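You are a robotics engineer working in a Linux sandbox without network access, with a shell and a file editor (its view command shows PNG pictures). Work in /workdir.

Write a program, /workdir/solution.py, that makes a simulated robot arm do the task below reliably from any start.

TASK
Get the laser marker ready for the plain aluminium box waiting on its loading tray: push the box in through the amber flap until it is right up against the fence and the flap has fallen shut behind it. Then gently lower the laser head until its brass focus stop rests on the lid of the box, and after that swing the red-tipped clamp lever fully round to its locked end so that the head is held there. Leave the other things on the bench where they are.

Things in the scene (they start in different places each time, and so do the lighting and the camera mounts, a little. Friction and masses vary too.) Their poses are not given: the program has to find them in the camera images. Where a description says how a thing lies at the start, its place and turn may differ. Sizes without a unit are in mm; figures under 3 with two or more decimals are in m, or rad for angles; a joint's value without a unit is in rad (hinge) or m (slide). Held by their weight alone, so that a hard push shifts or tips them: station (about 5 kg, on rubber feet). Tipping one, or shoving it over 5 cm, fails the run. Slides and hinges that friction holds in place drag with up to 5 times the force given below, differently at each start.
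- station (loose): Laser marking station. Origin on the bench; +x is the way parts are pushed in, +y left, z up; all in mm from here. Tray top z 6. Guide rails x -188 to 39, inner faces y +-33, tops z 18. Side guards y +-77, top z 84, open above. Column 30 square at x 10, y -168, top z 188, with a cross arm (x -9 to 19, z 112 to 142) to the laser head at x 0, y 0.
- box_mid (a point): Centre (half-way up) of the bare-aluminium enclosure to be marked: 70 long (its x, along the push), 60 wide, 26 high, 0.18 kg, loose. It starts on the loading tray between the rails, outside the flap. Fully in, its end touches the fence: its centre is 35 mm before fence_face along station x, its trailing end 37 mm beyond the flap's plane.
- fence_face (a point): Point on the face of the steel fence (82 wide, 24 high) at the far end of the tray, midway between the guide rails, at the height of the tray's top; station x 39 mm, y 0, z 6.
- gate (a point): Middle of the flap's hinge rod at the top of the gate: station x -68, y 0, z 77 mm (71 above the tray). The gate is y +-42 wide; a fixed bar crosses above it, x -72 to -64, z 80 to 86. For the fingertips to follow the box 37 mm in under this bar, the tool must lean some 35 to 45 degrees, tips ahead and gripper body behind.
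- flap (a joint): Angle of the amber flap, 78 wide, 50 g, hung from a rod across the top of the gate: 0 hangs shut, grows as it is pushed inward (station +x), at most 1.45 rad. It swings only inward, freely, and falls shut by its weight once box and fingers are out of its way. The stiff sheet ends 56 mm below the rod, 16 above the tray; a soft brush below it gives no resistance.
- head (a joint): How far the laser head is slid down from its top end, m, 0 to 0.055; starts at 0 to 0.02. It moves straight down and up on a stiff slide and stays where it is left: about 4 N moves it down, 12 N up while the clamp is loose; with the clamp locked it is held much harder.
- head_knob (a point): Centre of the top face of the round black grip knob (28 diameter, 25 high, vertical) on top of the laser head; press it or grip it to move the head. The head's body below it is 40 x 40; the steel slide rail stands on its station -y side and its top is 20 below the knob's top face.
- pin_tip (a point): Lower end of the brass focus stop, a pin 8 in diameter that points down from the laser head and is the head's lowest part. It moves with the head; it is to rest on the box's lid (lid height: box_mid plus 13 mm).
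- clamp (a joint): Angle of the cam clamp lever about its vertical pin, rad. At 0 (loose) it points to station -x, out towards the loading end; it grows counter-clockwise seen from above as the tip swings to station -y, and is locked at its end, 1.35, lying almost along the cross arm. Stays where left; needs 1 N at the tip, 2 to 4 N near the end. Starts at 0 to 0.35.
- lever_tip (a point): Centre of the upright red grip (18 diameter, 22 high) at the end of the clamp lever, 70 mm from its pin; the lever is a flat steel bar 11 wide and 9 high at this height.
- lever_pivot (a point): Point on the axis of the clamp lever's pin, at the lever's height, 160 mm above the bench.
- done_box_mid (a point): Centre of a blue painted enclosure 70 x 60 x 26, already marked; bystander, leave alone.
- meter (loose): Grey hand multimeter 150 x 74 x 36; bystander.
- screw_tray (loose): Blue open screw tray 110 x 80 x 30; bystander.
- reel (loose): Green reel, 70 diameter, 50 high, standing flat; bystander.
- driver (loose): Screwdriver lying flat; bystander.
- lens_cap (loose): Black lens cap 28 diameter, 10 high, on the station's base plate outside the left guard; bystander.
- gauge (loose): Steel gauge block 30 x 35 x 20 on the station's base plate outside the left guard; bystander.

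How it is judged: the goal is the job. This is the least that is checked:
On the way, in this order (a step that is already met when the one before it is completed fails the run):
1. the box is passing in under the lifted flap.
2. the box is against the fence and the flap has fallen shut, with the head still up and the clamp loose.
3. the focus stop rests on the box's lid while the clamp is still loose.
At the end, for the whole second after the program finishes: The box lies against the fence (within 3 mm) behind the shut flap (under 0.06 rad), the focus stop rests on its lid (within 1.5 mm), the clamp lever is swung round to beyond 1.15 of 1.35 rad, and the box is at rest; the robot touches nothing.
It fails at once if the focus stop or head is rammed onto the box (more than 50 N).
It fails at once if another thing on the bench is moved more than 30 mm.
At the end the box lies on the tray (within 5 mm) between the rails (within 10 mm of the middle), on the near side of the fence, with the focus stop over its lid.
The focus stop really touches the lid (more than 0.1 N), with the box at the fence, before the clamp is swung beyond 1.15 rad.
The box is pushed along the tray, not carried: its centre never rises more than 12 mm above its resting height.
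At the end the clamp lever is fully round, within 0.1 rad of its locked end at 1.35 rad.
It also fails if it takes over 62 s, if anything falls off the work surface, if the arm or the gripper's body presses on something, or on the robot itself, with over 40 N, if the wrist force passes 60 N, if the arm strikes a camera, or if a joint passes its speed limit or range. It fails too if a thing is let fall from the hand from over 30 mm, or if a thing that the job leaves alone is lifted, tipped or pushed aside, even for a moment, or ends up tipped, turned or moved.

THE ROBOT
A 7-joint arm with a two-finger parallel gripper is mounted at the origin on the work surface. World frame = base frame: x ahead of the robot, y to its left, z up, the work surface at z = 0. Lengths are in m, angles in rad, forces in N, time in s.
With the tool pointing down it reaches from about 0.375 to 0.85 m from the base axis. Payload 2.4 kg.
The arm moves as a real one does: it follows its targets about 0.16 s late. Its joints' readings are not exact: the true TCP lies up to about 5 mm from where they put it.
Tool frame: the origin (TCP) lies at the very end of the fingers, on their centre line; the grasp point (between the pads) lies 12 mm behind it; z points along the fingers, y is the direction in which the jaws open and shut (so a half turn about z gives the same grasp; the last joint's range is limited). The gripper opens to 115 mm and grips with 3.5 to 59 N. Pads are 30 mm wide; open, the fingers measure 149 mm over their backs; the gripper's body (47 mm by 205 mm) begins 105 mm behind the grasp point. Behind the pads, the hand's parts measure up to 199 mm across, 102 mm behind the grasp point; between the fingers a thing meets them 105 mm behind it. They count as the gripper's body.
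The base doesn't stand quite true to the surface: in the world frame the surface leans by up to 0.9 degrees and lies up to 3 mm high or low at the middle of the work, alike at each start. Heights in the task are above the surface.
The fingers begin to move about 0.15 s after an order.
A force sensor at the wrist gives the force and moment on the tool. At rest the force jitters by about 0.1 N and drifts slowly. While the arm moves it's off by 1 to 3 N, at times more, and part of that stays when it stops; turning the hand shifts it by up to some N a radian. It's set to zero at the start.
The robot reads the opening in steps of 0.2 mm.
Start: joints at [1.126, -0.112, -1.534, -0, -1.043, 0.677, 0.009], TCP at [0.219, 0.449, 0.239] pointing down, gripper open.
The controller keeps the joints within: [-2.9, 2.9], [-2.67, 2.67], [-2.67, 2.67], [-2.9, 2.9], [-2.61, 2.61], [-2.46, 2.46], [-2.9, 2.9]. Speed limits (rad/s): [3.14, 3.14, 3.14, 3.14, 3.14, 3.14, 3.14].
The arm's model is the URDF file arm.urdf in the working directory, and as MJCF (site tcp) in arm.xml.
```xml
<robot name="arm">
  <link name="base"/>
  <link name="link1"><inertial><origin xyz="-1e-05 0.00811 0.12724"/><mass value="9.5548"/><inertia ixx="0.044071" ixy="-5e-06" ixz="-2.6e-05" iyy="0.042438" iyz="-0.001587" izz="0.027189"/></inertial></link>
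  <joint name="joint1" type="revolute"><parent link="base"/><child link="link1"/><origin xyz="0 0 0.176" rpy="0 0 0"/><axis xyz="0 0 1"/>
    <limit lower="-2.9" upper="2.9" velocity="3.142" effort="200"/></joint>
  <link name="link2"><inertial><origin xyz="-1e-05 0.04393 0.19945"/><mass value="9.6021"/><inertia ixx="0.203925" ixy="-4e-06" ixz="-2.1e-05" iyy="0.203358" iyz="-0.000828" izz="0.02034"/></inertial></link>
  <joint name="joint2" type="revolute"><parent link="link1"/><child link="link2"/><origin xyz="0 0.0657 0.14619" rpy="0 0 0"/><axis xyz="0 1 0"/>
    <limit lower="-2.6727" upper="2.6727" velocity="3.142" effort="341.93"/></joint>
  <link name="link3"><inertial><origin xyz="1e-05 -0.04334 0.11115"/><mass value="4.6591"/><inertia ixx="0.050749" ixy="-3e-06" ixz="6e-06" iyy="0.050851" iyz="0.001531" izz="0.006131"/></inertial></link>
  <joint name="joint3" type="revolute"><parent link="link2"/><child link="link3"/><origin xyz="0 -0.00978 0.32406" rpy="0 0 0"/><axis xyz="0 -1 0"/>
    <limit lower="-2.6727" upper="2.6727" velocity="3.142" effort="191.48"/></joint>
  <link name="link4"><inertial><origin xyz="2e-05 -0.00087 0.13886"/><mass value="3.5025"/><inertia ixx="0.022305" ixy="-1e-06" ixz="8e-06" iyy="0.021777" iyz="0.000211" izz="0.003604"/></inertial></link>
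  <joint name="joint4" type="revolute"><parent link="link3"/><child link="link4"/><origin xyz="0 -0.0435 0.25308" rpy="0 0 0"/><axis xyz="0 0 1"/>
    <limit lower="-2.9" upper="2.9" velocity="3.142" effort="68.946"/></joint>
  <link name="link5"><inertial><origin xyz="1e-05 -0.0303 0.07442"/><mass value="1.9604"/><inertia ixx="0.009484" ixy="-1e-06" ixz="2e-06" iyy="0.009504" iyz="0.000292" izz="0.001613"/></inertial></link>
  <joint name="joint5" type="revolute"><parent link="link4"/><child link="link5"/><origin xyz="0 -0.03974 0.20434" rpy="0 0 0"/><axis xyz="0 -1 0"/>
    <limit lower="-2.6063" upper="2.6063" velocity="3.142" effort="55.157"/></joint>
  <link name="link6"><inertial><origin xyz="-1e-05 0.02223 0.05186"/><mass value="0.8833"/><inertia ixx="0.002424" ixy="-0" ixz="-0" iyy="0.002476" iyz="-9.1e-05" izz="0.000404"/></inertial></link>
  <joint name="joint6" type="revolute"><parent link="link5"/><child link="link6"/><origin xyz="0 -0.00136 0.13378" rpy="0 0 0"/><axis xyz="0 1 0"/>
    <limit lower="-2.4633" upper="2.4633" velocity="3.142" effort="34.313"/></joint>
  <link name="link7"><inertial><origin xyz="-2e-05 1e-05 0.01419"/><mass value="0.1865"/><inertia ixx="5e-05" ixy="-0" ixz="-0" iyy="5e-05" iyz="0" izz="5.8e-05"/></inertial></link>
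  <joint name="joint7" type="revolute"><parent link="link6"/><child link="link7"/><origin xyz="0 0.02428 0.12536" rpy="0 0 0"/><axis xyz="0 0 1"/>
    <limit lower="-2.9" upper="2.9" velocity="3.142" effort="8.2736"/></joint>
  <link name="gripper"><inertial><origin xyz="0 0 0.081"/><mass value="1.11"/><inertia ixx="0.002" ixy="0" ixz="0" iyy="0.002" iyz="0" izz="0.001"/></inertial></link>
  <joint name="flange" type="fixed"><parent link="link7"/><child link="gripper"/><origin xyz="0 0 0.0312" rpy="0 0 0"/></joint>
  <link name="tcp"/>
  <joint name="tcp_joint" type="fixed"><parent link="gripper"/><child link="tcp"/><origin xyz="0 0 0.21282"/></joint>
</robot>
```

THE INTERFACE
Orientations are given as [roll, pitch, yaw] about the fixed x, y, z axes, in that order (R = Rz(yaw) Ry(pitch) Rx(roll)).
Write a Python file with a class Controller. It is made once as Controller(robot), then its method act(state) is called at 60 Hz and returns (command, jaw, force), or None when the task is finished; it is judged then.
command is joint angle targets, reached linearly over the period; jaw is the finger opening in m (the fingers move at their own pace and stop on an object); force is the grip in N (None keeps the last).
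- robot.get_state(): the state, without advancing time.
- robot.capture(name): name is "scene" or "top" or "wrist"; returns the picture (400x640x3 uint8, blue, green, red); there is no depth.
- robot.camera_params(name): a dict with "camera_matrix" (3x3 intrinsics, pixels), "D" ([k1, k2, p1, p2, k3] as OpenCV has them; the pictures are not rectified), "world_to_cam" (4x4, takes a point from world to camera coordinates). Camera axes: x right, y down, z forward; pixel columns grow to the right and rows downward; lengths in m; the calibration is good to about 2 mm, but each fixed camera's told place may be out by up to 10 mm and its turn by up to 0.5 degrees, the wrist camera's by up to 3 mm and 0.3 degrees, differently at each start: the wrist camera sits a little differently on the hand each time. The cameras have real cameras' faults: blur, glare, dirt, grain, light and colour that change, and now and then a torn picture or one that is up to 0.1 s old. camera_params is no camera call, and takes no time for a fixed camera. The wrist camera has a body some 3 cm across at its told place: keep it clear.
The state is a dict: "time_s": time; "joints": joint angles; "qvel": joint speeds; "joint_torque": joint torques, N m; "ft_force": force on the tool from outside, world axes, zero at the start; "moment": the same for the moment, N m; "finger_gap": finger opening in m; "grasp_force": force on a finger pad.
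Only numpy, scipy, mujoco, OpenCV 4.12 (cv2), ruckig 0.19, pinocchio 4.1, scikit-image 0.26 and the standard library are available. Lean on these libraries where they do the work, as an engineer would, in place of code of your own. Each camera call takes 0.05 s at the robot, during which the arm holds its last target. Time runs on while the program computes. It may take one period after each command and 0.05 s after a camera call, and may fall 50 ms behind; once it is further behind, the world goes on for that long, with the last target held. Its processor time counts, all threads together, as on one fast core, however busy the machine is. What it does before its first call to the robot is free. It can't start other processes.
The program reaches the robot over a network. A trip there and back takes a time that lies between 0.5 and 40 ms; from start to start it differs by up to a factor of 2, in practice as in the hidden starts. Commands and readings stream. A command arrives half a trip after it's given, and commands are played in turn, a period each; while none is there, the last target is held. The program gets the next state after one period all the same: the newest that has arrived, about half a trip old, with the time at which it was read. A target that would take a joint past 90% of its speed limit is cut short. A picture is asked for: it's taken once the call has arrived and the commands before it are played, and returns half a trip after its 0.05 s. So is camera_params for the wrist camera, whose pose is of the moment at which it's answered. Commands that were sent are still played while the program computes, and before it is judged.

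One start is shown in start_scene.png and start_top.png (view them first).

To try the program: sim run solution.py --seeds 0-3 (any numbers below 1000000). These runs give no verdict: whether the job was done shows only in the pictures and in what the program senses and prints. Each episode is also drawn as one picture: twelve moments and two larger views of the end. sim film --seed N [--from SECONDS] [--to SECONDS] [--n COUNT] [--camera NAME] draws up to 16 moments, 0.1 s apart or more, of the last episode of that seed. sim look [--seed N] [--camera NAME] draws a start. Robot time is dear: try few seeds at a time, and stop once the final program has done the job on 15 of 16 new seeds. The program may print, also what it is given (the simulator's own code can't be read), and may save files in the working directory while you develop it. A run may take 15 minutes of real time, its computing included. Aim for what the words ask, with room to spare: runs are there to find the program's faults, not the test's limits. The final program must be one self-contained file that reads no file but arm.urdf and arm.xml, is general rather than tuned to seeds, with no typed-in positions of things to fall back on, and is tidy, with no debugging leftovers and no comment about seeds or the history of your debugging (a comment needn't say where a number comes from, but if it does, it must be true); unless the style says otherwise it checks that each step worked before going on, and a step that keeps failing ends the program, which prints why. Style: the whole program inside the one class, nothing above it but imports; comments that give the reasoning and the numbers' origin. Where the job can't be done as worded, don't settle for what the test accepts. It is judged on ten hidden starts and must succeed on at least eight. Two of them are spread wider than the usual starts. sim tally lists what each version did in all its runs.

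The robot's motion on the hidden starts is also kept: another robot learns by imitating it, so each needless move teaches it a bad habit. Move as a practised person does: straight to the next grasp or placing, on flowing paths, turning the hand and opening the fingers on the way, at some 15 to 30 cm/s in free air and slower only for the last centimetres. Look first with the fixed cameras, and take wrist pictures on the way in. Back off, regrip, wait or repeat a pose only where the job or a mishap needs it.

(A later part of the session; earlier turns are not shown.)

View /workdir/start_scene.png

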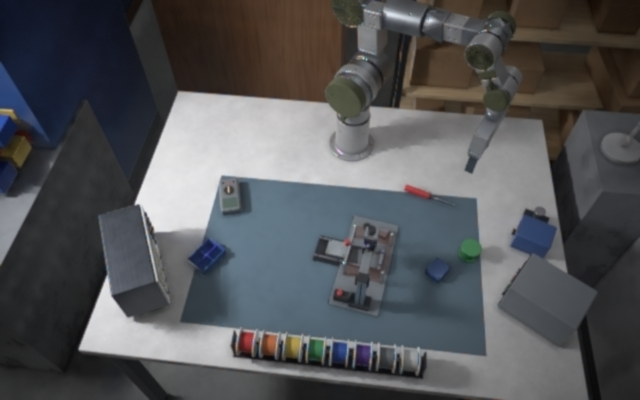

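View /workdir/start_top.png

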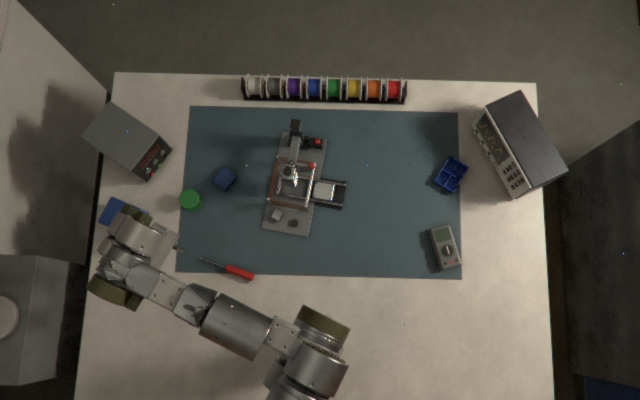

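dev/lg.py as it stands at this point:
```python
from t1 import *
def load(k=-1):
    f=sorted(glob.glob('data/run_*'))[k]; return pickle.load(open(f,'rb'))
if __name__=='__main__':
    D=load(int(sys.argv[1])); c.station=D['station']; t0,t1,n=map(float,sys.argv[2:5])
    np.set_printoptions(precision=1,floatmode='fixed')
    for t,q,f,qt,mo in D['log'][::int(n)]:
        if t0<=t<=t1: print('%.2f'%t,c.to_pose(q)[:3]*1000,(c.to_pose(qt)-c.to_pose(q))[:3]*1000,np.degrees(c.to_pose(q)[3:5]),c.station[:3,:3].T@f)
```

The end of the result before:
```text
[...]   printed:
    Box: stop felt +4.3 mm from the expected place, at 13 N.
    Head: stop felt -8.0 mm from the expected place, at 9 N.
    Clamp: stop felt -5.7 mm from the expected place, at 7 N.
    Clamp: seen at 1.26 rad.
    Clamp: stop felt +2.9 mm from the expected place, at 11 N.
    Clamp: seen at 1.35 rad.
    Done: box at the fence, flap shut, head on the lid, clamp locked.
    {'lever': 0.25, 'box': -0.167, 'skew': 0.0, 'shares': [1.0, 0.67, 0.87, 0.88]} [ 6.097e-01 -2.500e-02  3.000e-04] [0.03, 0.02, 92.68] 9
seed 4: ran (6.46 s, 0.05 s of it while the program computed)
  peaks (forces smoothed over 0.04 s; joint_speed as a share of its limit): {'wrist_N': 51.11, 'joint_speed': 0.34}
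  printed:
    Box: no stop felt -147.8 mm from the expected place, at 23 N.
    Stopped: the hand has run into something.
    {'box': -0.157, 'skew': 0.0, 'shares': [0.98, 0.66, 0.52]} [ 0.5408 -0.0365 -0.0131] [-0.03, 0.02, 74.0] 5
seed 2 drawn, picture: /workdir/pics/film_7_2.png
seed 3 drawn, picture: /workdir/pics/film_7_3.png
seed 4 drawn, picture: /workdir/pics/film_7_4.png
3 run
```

```bash
cd /workdir; python - <<'E'
import sys; sys.path.insert(0,'dev')
from lg import *
ims=[]
for k in (-3,-1):
    D=load(k); v=D['views'][-1]; print(show(v[3]),show(D['station'])); ims.append(draw(v[2],D['station'],3)[:850])
cv2.imwrite('pics/z.png',cv2.vconcat(ims))
E
python dev/lg.py -2 7 19.5 6
```

View /workdir/pics/z.png

```text
(array([536., -39.,   0.]), array([ 0.,  0., 76.])) (array([540.8, -36.5, -13.1]), array([-0.03,  0.02, 74.  ]))
(array([609.7, -25. ,   0.3]), array([ 0.03,  0.02, 92.68])) (array([609.7, -25. ,   0.3]), array([ 0.03,  0.02, 92.68]))
```

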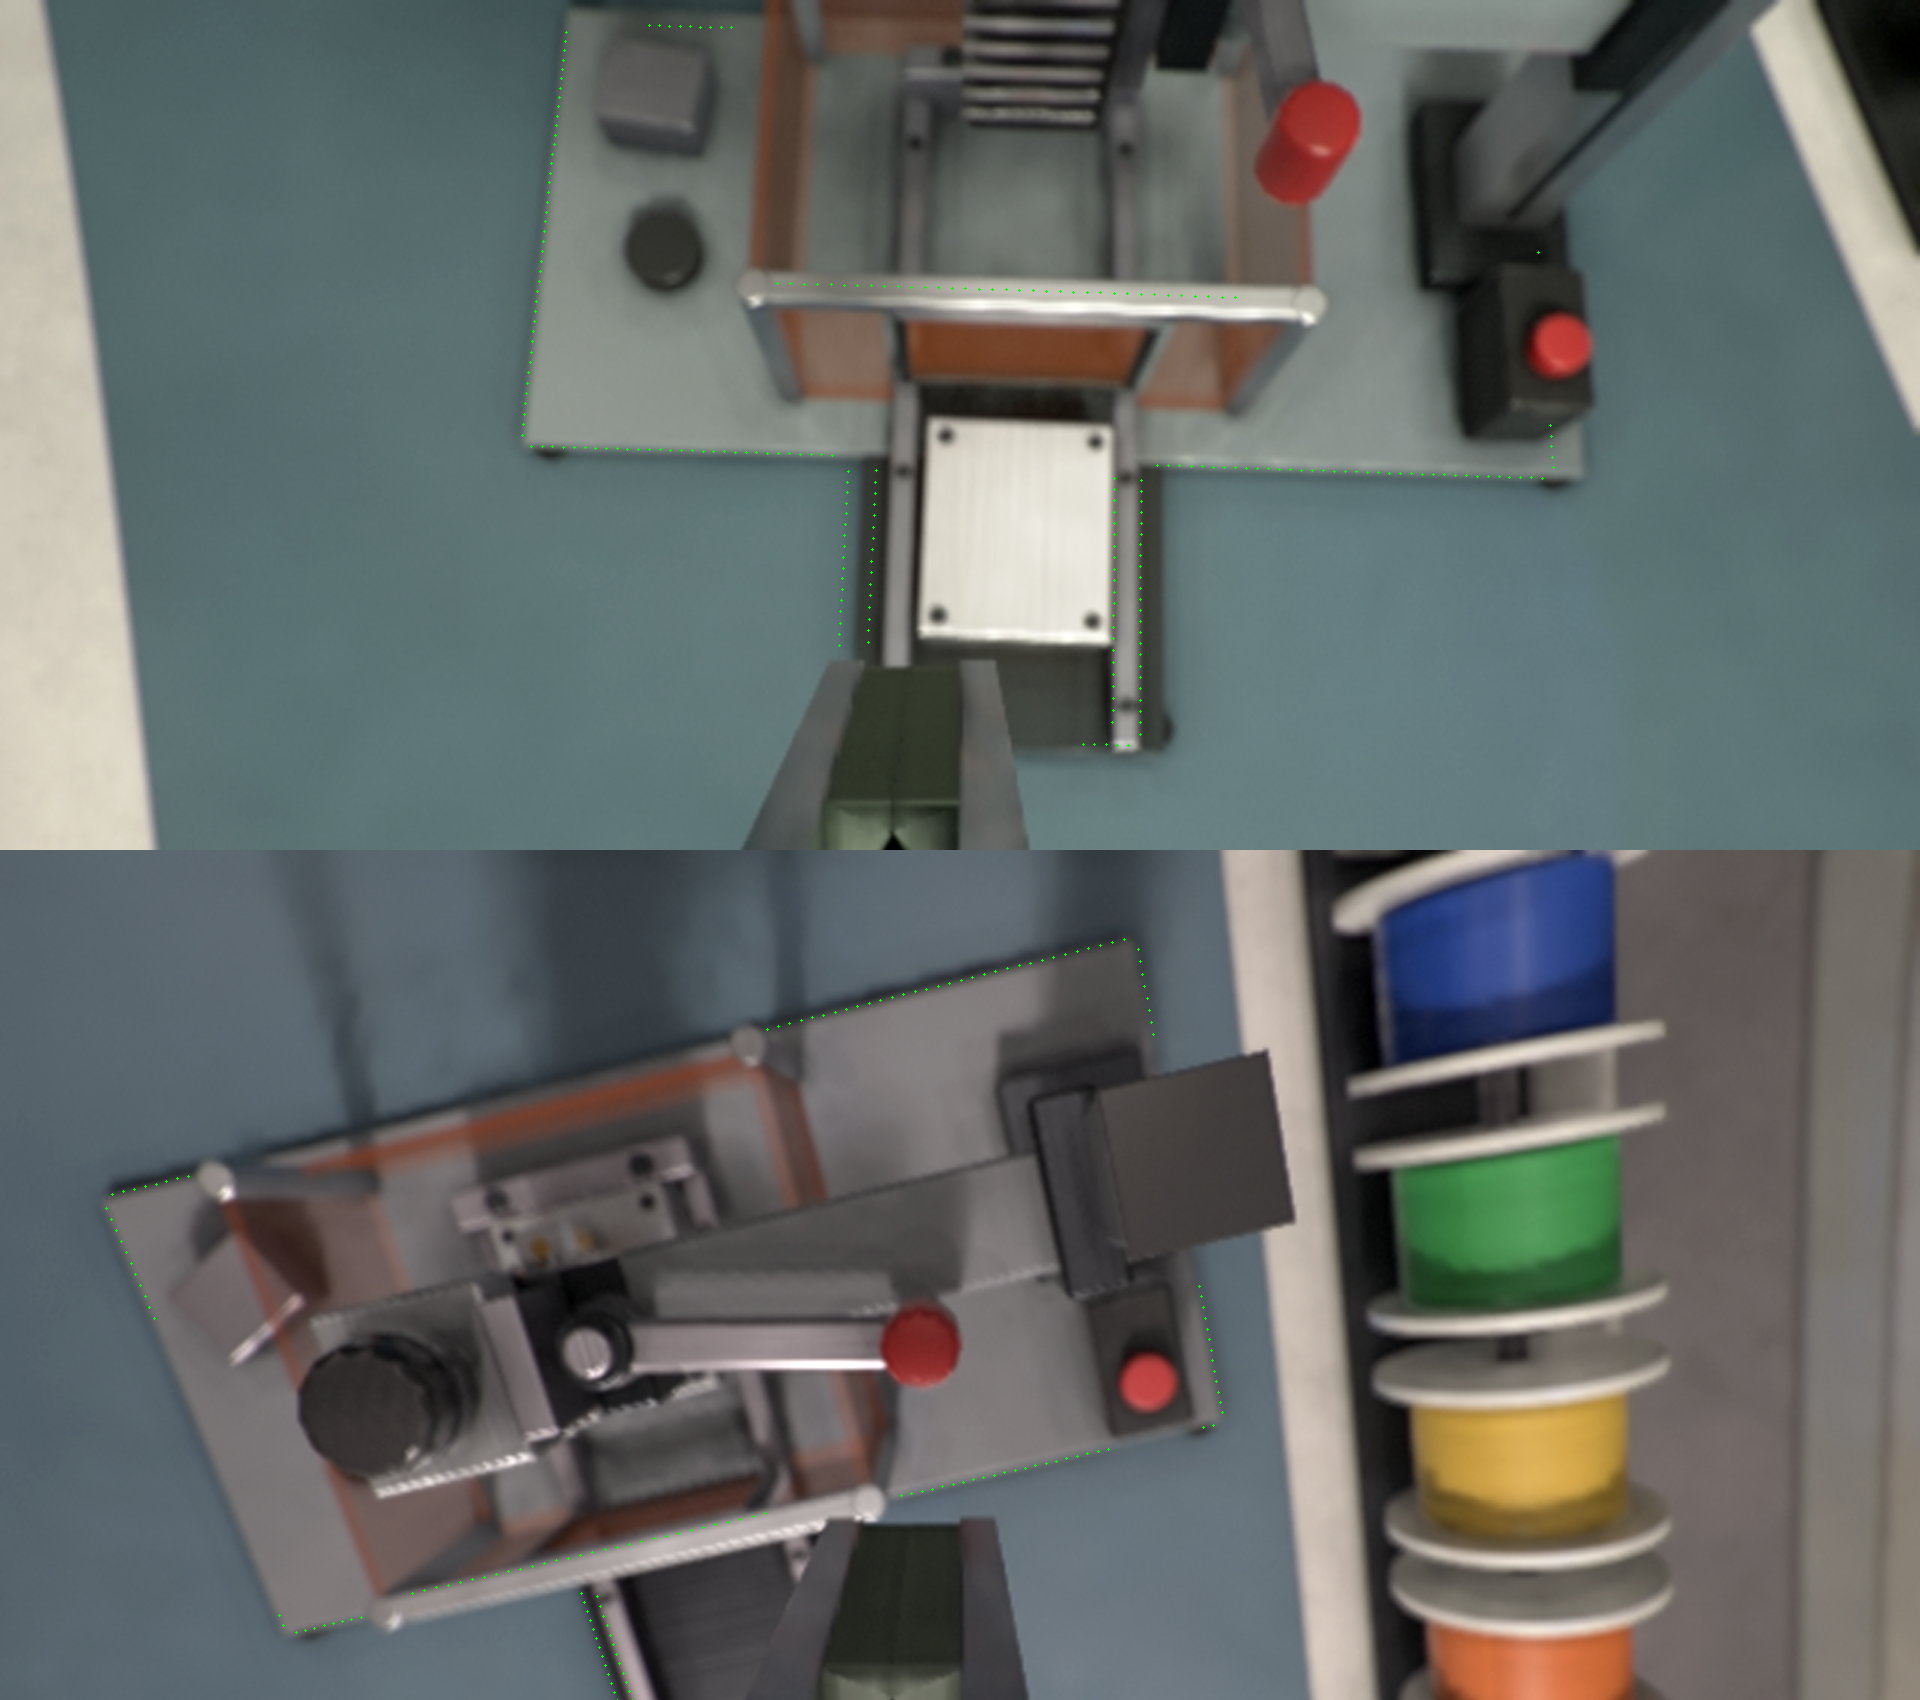

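```bash
cd /workdir; python dev/lg.py -1 6.6 18.5 5
```

```text
6.61 [-70.9  -1.2  22.2] [11.8  1.2  2.2] [ 0.0 50.3] [-0.5 -0.1  0.5]
6.69 [-63.5  -0.7  22.4] [9.2 0.7 2.1] [-0.0 52.4] [ 0.2  0.4 -0.4]
6.78 [-57.9  -0.3  22.7] [7.4 0.3 1.9] [-0.1 54.1] [-0.3  0.0 -0.1]
6.86 [-53.9  -0.1  23.0] [6.3 0.1 1.7] [-0.1 55.2] [-0.4  0.5 -0.6]
6.94 [-50.6  -0.2  23.8] [5.4 0.2 1.0] [-0.0 56.0] [-0.5  0.7 -0.4]
7.03 [-48.5  -1.0  25.0] [ 5.1  1.0 -0.3] [ 0.1 56.3] [-0.8  0.4 -0.3]
7.11 [-47.7  -1.9  26.4] [ 6.1  1.9 -1.7] [ 0.3 56.5] [-0.6  0.1  0.3]
7.19 [-46.3  -1.5  26.6] [ 6.3  1.5 -1.8] [ 0.2 56.7] [-1.3 -0.3  0.8]
7.28 [-43.8   0.5  26.3] [ 5.0 -0.5 -1.6] [-0.0 57.1] [-1.5  0.1  3.1]
7.36 [-41.9   0.9  26.1] [ 4.0 -0.9 -1.4] [-0.1 57.3] [-2.8  0.2  6.4]
7.44 [-39.6   1.2  26.1] [ 2.5 -1.2 -1.3] [-0.1 57.4] [-2.5  0.1  7.7]
7.53 [-38.4   1.4  26.1] [ 2.1 -1.4 -1.3] [-0.1 57.4] [-2.8 -0.0  7.5]
7.61 [-37.7   1.4  26.1] [ 2.3 -1.4 -1.3] [-0.0 57.4] [-2.9  0.1  7.8]
7.69 [-36.8   1.4  26.1] [ 2.2 -1.4 -1.3] [-0.0 57.4] [-2.8  0.2  7.7]
7.78 [-35.9   1.4  26.1] [ 2.2 -1.4 -1.4] [-0.0 57.4] [-3.0  0.2  7.6]
7.86 [-35.1   1.4  26.1] [ 2.2 -1.4 -1.4] [ 0.0 57.4] [-2.8  0.3  7.8]
7.94 [-34.3   1.4  26.1] [ 2.2 -1.4 -1.3] [ 0.0 57.4] [-2.8  0.3  7.9]
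8.03 [-33.5   1.4  26.1] [ 2.2 -1.4 -1.4] [ 0.0 57.4] [-2.6  0.2  8.1]
8.11 [-32.6   1.4  26.1] [ 2.2 -1.4 -1.4] [ 0.1 57.4] [-2.9  0.1  8.0]
8.19 [-32.0   1.3  26.1] [ 2.4 -1.3 -1.3] [ 0.1 57.4] [-4.7  0.5  8.4]
8.28 [-31.9   1.2  26.1] [ 3.2 -1.2 -1.3] [ 0.1 57.3] [-5.4  0.8  8.8]
8.36 [-31.7   1.0  26.0] [ 3.8 -1.0 -1.3] [ 0.1 57.3] [-6.8  0.7  9.0]
8.44 [-31.5   0.7  26.0] [ 4.4 -0.7 -1.2] [ 0.1 57.2] [-7.9  0.6  9.2]
8.53 [-31.3   0.3  25.9] [ 4.3 -0.3 -1.1] [ 0.1 57.2] [-9.3  0.4  9.5]
8.61 [-31.2  -0.0  25.8] [ 1.9  0.1 -0.6] [ 0.1 57.1] [-10.1   0.4   9.5]
8.69 [-31.2  -0.0  25.8] [-4.7  0.3  0.9] [ 0.1 57.1] [-10.0   0.1   9.7]
8.78 [-31.4  -0.1  25.9] [-13.4   0.5   2.8] [ 0.1 57.1] [-4.8  0.8  4.8]
8.86 [-32.9  -0.2  26.9] [-23.9   0.6   5.0] [ 0.2 57.2] [ 1.1 -0.2 -1.0]
8.94 [-41.0   1.3  28.9] [-30.0  -1.0   6.8] [ 0.2 57.3] [ 0.4 -0.3 -0.8]
9.03 [-54.7   1.8  31.9] [-30.8  -1.6   7.8] [ 0.1 56.8] [ 0.2 -0.1 -0.6]
9.11 [-70.1   0.7  36.0] [-28.9  -0.6   8.4] [ 0.1 56.0] [-0.2 -0.5 -0.4]
9.19 [-85.2   0.1  40.4] [-23.3  -0.0  12.1] [ 0.1 55.2] [-0.6  0.1  0.4]
9.28 [-98.3   0.3  45.0] [-16.5  -0.3  18.2] [-0.1 54.4] [-1.3  0.9 -0.6]
9.36 [-107.2    1.0   50.7] [-13.6  -1.0  23.5] [-0.4 53.9] [-1.1  0.3 -0.5]
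9.44 [-112.5    2.4   59.5] [-14.1  -2.4  25.7] [-0.5 53.4] [ 0.1  1.3 -0.9]
9.57 [-123.4   -0.0   80.3] [-9.2  0.0 15.9] [ 0.0 52.0] [-0.8  0.4  1.2]
9.66 [-128.7   -1.1   89.8] [-8.7  1.1 17.3] [ 0.2 51.4] [-0.7 -0.2  1.0]
9.74 [-131.9    0.5   96.0] [-6.6 -0.5 21.5] [-0.3 50.9] [-0.1  0.4 -1.0]
9.82 [-136.5    0.6  106.0] [-0.3 -0.6 22.4] [-1.3 49.7] [-1.1  0.3 -0.2]
9.91 [-139.6   -1.1  116.8] [ 4.8  1.1 23.0] [-3.5 47.4] [-1.2 -0.6 -0.1]
9.99 [-140.6   -1.0  129.4] [ 7.8  1.0 21.8] [-6.7 44.5] [-0.4  0.4 -1.6]
10.07 [-141.2   -0.8  143.3] [10.4  0.8 19.4] [-10.3  41.2] [-0.4 -0.1 -0.1]
10.16 [-138.6   -0.8  156.4] [ 9.7  0.8 17.8] [-13.8  38.0] [-0.3  0.2 -0.3]
10.24 [-136.2   -0.3  168.4] [ 9.4  0.3 17.2] [-17.6  34.7] [-1.1 -0.2 -0.1]
10.32 [-133.8    0.0  180.2] [ 9.0 -0.0 16.9] [-21.3  31.4] [-1.0  1.0 -0.3]
10.41 [-131.2    0.3  192.0] [ 8.4 -0.3 16.6] [-25.1  28.2] [-0.2  0.6 -0.7]
10.49 [-128.7    0.6  203.7] [ 9.0 -0.6 15.5] [-28.9  24.9] [-0.2  1.4  0.4]
10.57 [-126.1    0.7  215.3] [12.8 -0.7 11.8] [-32.6  21.7] [-0.2  0.4 -0.3]
10.66 [-122.1    0.3  225.8] [18.7 -0.3  6.5] [-36.6  18.7] [-0.7  0.2 -0.1]
10.74 [-115.1    0.1  233.7] [22.1 -0.1  3.3] [-40.8  16.2] [-0.2 -0.3 -0.5]
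10.82 [-105.4    0.6  239.3] [23.0 -0.6  2.4] [-45.3  13.9] [0.5 0.7 0.2]
10.91 [-94.7   1.7 242.5] [22.8 -1.7  3.8] [-49.8  11.7] [-0.5  0.5  0.3]
10.99 [-84.0   1.8 244.7] [22.6 -1.8  6.1] [-54.4   9.6] [-0.7 -0.9 -1.2]
11.07 [-73.3   2.1 252.0] [23.1 -2.1  1.9] [-58.8   7.7] [ 0.4  0.9 -1.0]
11.16 [-62.9  -0.1 258.8] [25.1  0.1 -5.0] [-63.1   6.0] [-0.2 -0.3  0.3]
11.24 [-51.4  -0.1 260.6] [26.7  0.1 -8.6] [-66.8   4.4] [0.0 0.3 0.2]
11.32 [-39.0   0.6 259.8] [ 26.9  -0.6 -10.1] [-69.6   3.0] [-0.4  0.1 -0.5]
11.41 [-26.1   1.7 258.0] [ 23.0  -1.7 -11.9] [-72.0   2.0] [-0.0 -0.3 -0.4]
11.49 [-14.0   2.3 255.5] [ 13.8  -2.3 -15.1] [-73.8   1.1] [ 0.1  0.6 -0.2]
11.57 [ -5.7   1.8 252.1] [  5.7  -1.8 -17.8] [-74.9   0.7] [ 0.8  0.5 -0.5]
11.66 [ -2.9   0.3 249.3] [  2.9  -0.3 -19.8] [-75.5   0.6] [-0.4 -0.7  0.7]
11.74 [ -2.2   0.2 242.4] [  2.2  -0.2 -15.9] [-75.7   0.4] [-0.0 -0.5 -0.4]
11.82 [ -1.4   1.4 233.6] [ 1.4 -1.4 -9.6] [-75.8   0.1] [-0.5  0.1 -1.6]
11.91 [ -1.1   1.3 228.3] [ 1.1 -1.3 -6.9] [-75.8  -0.0] [-0.6 -0.5 -1.0]
11.99 [ -0.8   0.4 225.4] [ 0.8 -0.4 -6.4] [-75.8   0.0] [-0.4 -0.4 -0.6]
12.07 [ -0.5   0.2 222.5] [ 0.5 -0.2 -6.0] [-75.7   0.0] [-0.9 -0.1 -0.6]
12.16 [ -0.2   0.2 219.5] [ 0.2 -0.2 -5.6] [-75.7   0.0] [-0.6 -0.2 -0.6]
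12.24 [ -0.1   0.1 216.7] [ 0.1 -0.1 -5.3] [-75.7   0.0] [-0.6 -0.1 -0.2]
12.32 [ -0.0  -0.1 214.9] [ 0.0  0.1 -6.0] [-75.7   0.0] [-0.4  1.2  7.3]
12.41 [ -0.0  -0.1 214.2] [ 0.0  0.1 -7.7] [-75.7   0.1] [-0.5  2.6  8.7]
12.49 [ -0.0  -0.1 211.3] [ 0.0  0.1 -7.4] [-75.7   0.0] [-0.2  2.3  7.7]
12.57 [ -0.0  -0.1 208.7] [ 0.0  0.1 -7.3] [-75.7   0.0] [0.1 2.6 7.8]
12.66 [ -0.0  -0.1 206.2] [ 0.0  0.1 -7.3] [-75.7   0.0] [-0.3  3.2  7.9]
12.74 [ -0.0  -0.1 203.7] [ 0.0  0.1 -7.3] [-75.7   0.0] [-0.1  3.5  7.8]
12.82 [ -0.0  -0.1 201.2] [ 0.0  0.1 -7.2] [-75.7   0.0] [-0.1  3.9  8.0]
12.91 [  0.0  -0.1 198.6] [-0.0  0.1 -7.0] [-75.7   0.0] [0.2 3.7 7.8]
12.99 [  0.0  -0.1 196.1] [-0.0  0.1 -6.3] [-75.7   0.0] [0.1 3.8 7.7]
13.07 [  0.0  -0.1 193.9] [-0.0  0.1 -5.5] [-75.7   0.0] [-0.2  4.0  7.7]
13.16 [  0.0  -0.1 192.0] [-0.0  0.1 -4.6] [-75.7   0.0] [0.0 3.9 7.6]
13.24 [  0.0  -0.1 190.5] [-0.0  0.1 -2.7] [-75.7   0.0] [-0.1  3.9  7.7]
13.32 [  0.0  -0.1 189.7] [-0.0  0.0  1.1] [-75.7  -0.0] [0.1 3.7 7.5]
13.41 [  0.0  -0.0 189.6] [-0.0 -0.0  7.9] [-75.7   0.0] [-0.3  2.6  6.7]
13.49 [  0.0  -0.0 189.7] [-1.5 -0.5 14.9] [-75.7  -0.0] [-0.4  0.8  0.0]
13.57 [  0.1   0.3 192.8] [-8.5 -3.0 14.5] [-75.7  -0.1] [-0.6  0.5 -2.8]
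13.66 [ -0.3  -1.8 201.7] [-20.7  -4.8   3.8] [-75.9   0.1] [ 0.8 -0.1  0.4]
13.74 [ -6.9  -4.7 207.4] [-28.1  -6.4  -4.7] [-76.8   0.2] [0.2 0.5 1.6]
13.82 [-19.7  -7.3 205.4] [-29.3  -8.2  -5.7] [-78.5   0.1] [-1.2 -0.5  0.3]
13.91 [-33.9 -10.6 201.1] [-28.0  -9.0  -4.9] [-80.4  -0.1] [-0.6 -0.2 -0.9]
13.99 [-48.7 -14.9 197.8] [-20.9  -7.2  -7.6] [-82.3  -0.2] [-0.8  0.4 -0.2]
14.07 [-61.8 -19.2 194.2] [ -9.8  -3.4 -13.1] [-84.0  -0.1] [-1.2  0.8  0.6]
14.16 [-69.2 -20.8 188.3] [ -2.4  -1.9 -17.2] [-84.9  -0.1] [-1.3  0.3 -0.3]
14.24 [-71.5 -22.6 182.4] [ -0.2  -0.5 -20.5] [-85.3  -0.0] [-1.1  0.2 -0.3]
14.32 [-71.8 -24.2 173.9] [ -0.2  -1.1 -17.5] [-85.3   0.2] [-0.6 -0.6  0.1]
14.41 [-71.5 -23.0 163.7] [-1.2 -6.6 -8.7] [-84.5  -0.1] [-0.6  0.3 -1.2]
14.49 [-71.9 -24.5 157.4] [ -1.4 -10.3  -2.4] [-82.6  -0.2] [-0.2 -0.3 -0.6]
14.57 [-72.2 -27.1 152.9] [ -1.3 -13.7   2.1] [-79.4  -0.4] [-0.7  0.8 -1.0]
14.66 [-73.5 -33.0 151.3] [  0.4 -14.2   3.7] [-75.5  -0.2] [-0.9  0.0 -0.9]
14.74 [-74.5 -38.8 151.8] [  2.3 -14.7   3.2] [-71.1  -0.2] [0.4 1.4 0.5]
14.82 [-75.3 -41.8 151.5] [  4.5 -18.0   3.5] [-66.4  -0.5] [0.4 4.3 2.6]
14.91 [-75.0 -48.6 151.4] [  6.2 -17.3   3.6] [-61.5  -0.5] [-0.9  3.6  2.0]
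14.99 [-74.2 -54.9 151.3] [  7.9 -16.9   3.7] [-56.6  -0.4] [-1.5  3.5  2.3]
15.07 [-72.7 -61.4 151.3] [  9.5 -16.0   3.7] [-51.6  -0.4] [-3.1  3.3  2.6]
15.16 [-70.7 -67.8 151.3] [ 11.0 -15.0   3.7] [-46.6  -0.3] [-3.0  2.1  3.2]
15.24 [-68.2 -74.0 151.3] [ 12.5 -13.9   3.7] [-41.6  -0.3] [-4.3  2.9  2.3]
15.32 [-65.3 -79.7 151.3] [ 13.8 -12.7   3.7] [-36.6  -0.3] [-5.0  1.9  2.1]
15.41 [-62.0 -85.2 151.3] [ 14.2 -10.6   3.7] [-31.7  -0.2] [-5.0  0.9  1.7]
15.49 [-58.3 -90.2 151.3] [13.8 -8.2  3.7] [-27.2  -0.2] [-5.7  0.3  1.9]
15.57 [-54.7 -94.3 151.3] [12.9 -6.0  3.7] [-23.3  -0.2] [-6.1 -0.3  1.0]
15.66 [-51.6 -97.5 151.3] [11.9 -4.0  3.7] [-20.1  -0.2] [-6.1 -1.4  1.6]
15.74 [-48.8 -99.9 151.4] [10.8 -2.5  3.6] [-17.8  -0.2] [-5.2 -2.0  0.5]
15.82 [ -46.8 -101.5  151.4] [10.1 -1.4  3.6] [-16.2  -0.2] [-6.1 -1.6  0.3]
15.91 [ -45.0 -102.8  151.4] [ 9.4 -0.6  3.6] [-15.2  -0.2] [-5.2 -2.2 -0.1]
15.99 [ -43.7 -103.6  151.4] [ 8.8 -0.0  3.6] [-14.5  -0.2] [-6.6 -2.2 -0.2]
16.07 [ -42.6 -104.3  151.4] [7.0 0.7 3.5] [-14.1  -0.2] [-5.5 -2.1 -0.9]
16.16 [ -41.9 -104.6  151.5] [2.3 1.6 2.6] [-13.9  -0.2] [-5.4 -2.3 -1.3]
16.24 [ -41.9 -104.6  151.5] [-5.1  2.4  1.6] [-13.9  -0.1] [-4.7 -1.9 -1.2]
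16.32 [ -42.0 -104.4  151.5] [-11.1   2.9   5.1] [-13.8  -0.1] [-0.3 -1.0 -0.3]
16.41 [ -45.6 -102.5  151.3] [-11.0   1.1  16.0] [-14.0  -0.1] [ 0.5  0.5 -0.3]
16.49 [-51.4 -99.0 151.8] [-7.9 -2.4 28.6] [-14.4  -0.2] [-0.8  0.8 -2.2]
16.57 [-55.1 -98.1 159.7] [-6.7 -3.3 33.0] [-14.5  -0.2] [-0.1  0.4 -2.2]
16.66 [ -58.6 -101.4  177.1] [-4.7  0.0 23.0] [-14.5  -0.2] [-0.2  0.1  0.2]
16.74 [ -61.7 -103.6  192.9] [-1.8  2.2  8.5] [-14.5  -0.2] [-0.8 -0.2  1.0]
16.82 [ -63.1 -102.7  200.4] [-0.4  1.4  1.0] [-14.5  -0.2] [-0.3 -0.2  0.5]
16.91 [ -63.0 -100.3  200.5] [-0.5 -1.1  0.9] [-14.5  -0.2] [ 0.5  0.6 -0.2]
17.05 [ -63.2 -100.7  201.0] [-0.3 -0.7  0.4] [-14.5  -0.2] [0.3 0.1 0.2]
17.13 [ -63.2 -101.1  201.1] [ 0.3  0.2 -0.0] [-14.5  -0.2] [ 0.1 -0.1 -0.3]
17.22 [ -63.2 -101.0  200.7] [ 2.6  2.2 -1.0] [-14.7  -0.2] [ 0.1 -0.0 -0.8]
17.30 [ -63.4 -101.9  202.6] [ 6.5  6.5 -5.3] [-16.1  -0.2] [-0.4 -0.8 -0.2]
17.38 [-62.9 -98.8 202.4] [ 9.0  6.2 -9.7] [-19.1  -0.2] [-0.4  0.1  0.0]
17.47 [-61.9 -95.9 199.8] [  9.1   4.3 -14.9] [-22.7  -0.2] [-0.7 -0.0 -0.6]
17.55 [-59.8 -94.8 195.9] [  7.1   3.3 -19.0] [-25.4  -0.1] [0.1 0.5 0.3]
17.63 [-59.0 -94.0 189.0] [  6.3   2.5 -19.1] [-26.8  -0.1] [-0.3 -0.1  0.1]
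17.72 [-58.2 -92.5 180.6] [  5.6   0.9 -16.4] [-27.4  -0.1] [-0.4 -0.2 -0.5]
17.80 [-56.3 -92.3 174.7] [  4.3   0.2 -15.2] [-27.5  -0.0] [ 0.1  0.2 -0.0]
17.88 [-54.9 -93.4 169.4] [  4.4  -0.0 -13.2] [-27.3   0.1] [-0.1  0.0 -0.3]
17.97 [-53.3 -92.9 162.8] [ 5.1 -2.5 -7.7] [-26.4   0.0] [-0.6  0.2 -0.4]
18.05 [-51.0 -93.5 157.8] [ 4.9 -3.7 -2.8] [-24.8  -0.0] [-0.6  0.1 -0.7]
18.13 [-48.4 -93.6 154.0] [ 4.0 -5.0  1.0] [-22.8  -0.1] [-0.7 -0.1 -0.2]
18.22 [-46.1 -93.9 151.7] [ 3.3 -5.8  3.3] [-20.9  -0.1] [-0.5 -0.2 -0.6]
18.30 [-44.4 -95.9 152.1] [ 2.9 -4.6  2.9] [-19.2  -0.1] [ 0.4 -0.5 -0.2]
18.38 [-42.9 -97.7 152.6] [ 2.4 -3.4  2.4] [-17.8  -0.1] [-0.3  0.0 -0.2]
18.47 [-41.7 -99.5 153.4] [ 1.9 -2.1  1.6] [-16.7  -0.0] [ 0.1  0.3 -0.6]
```

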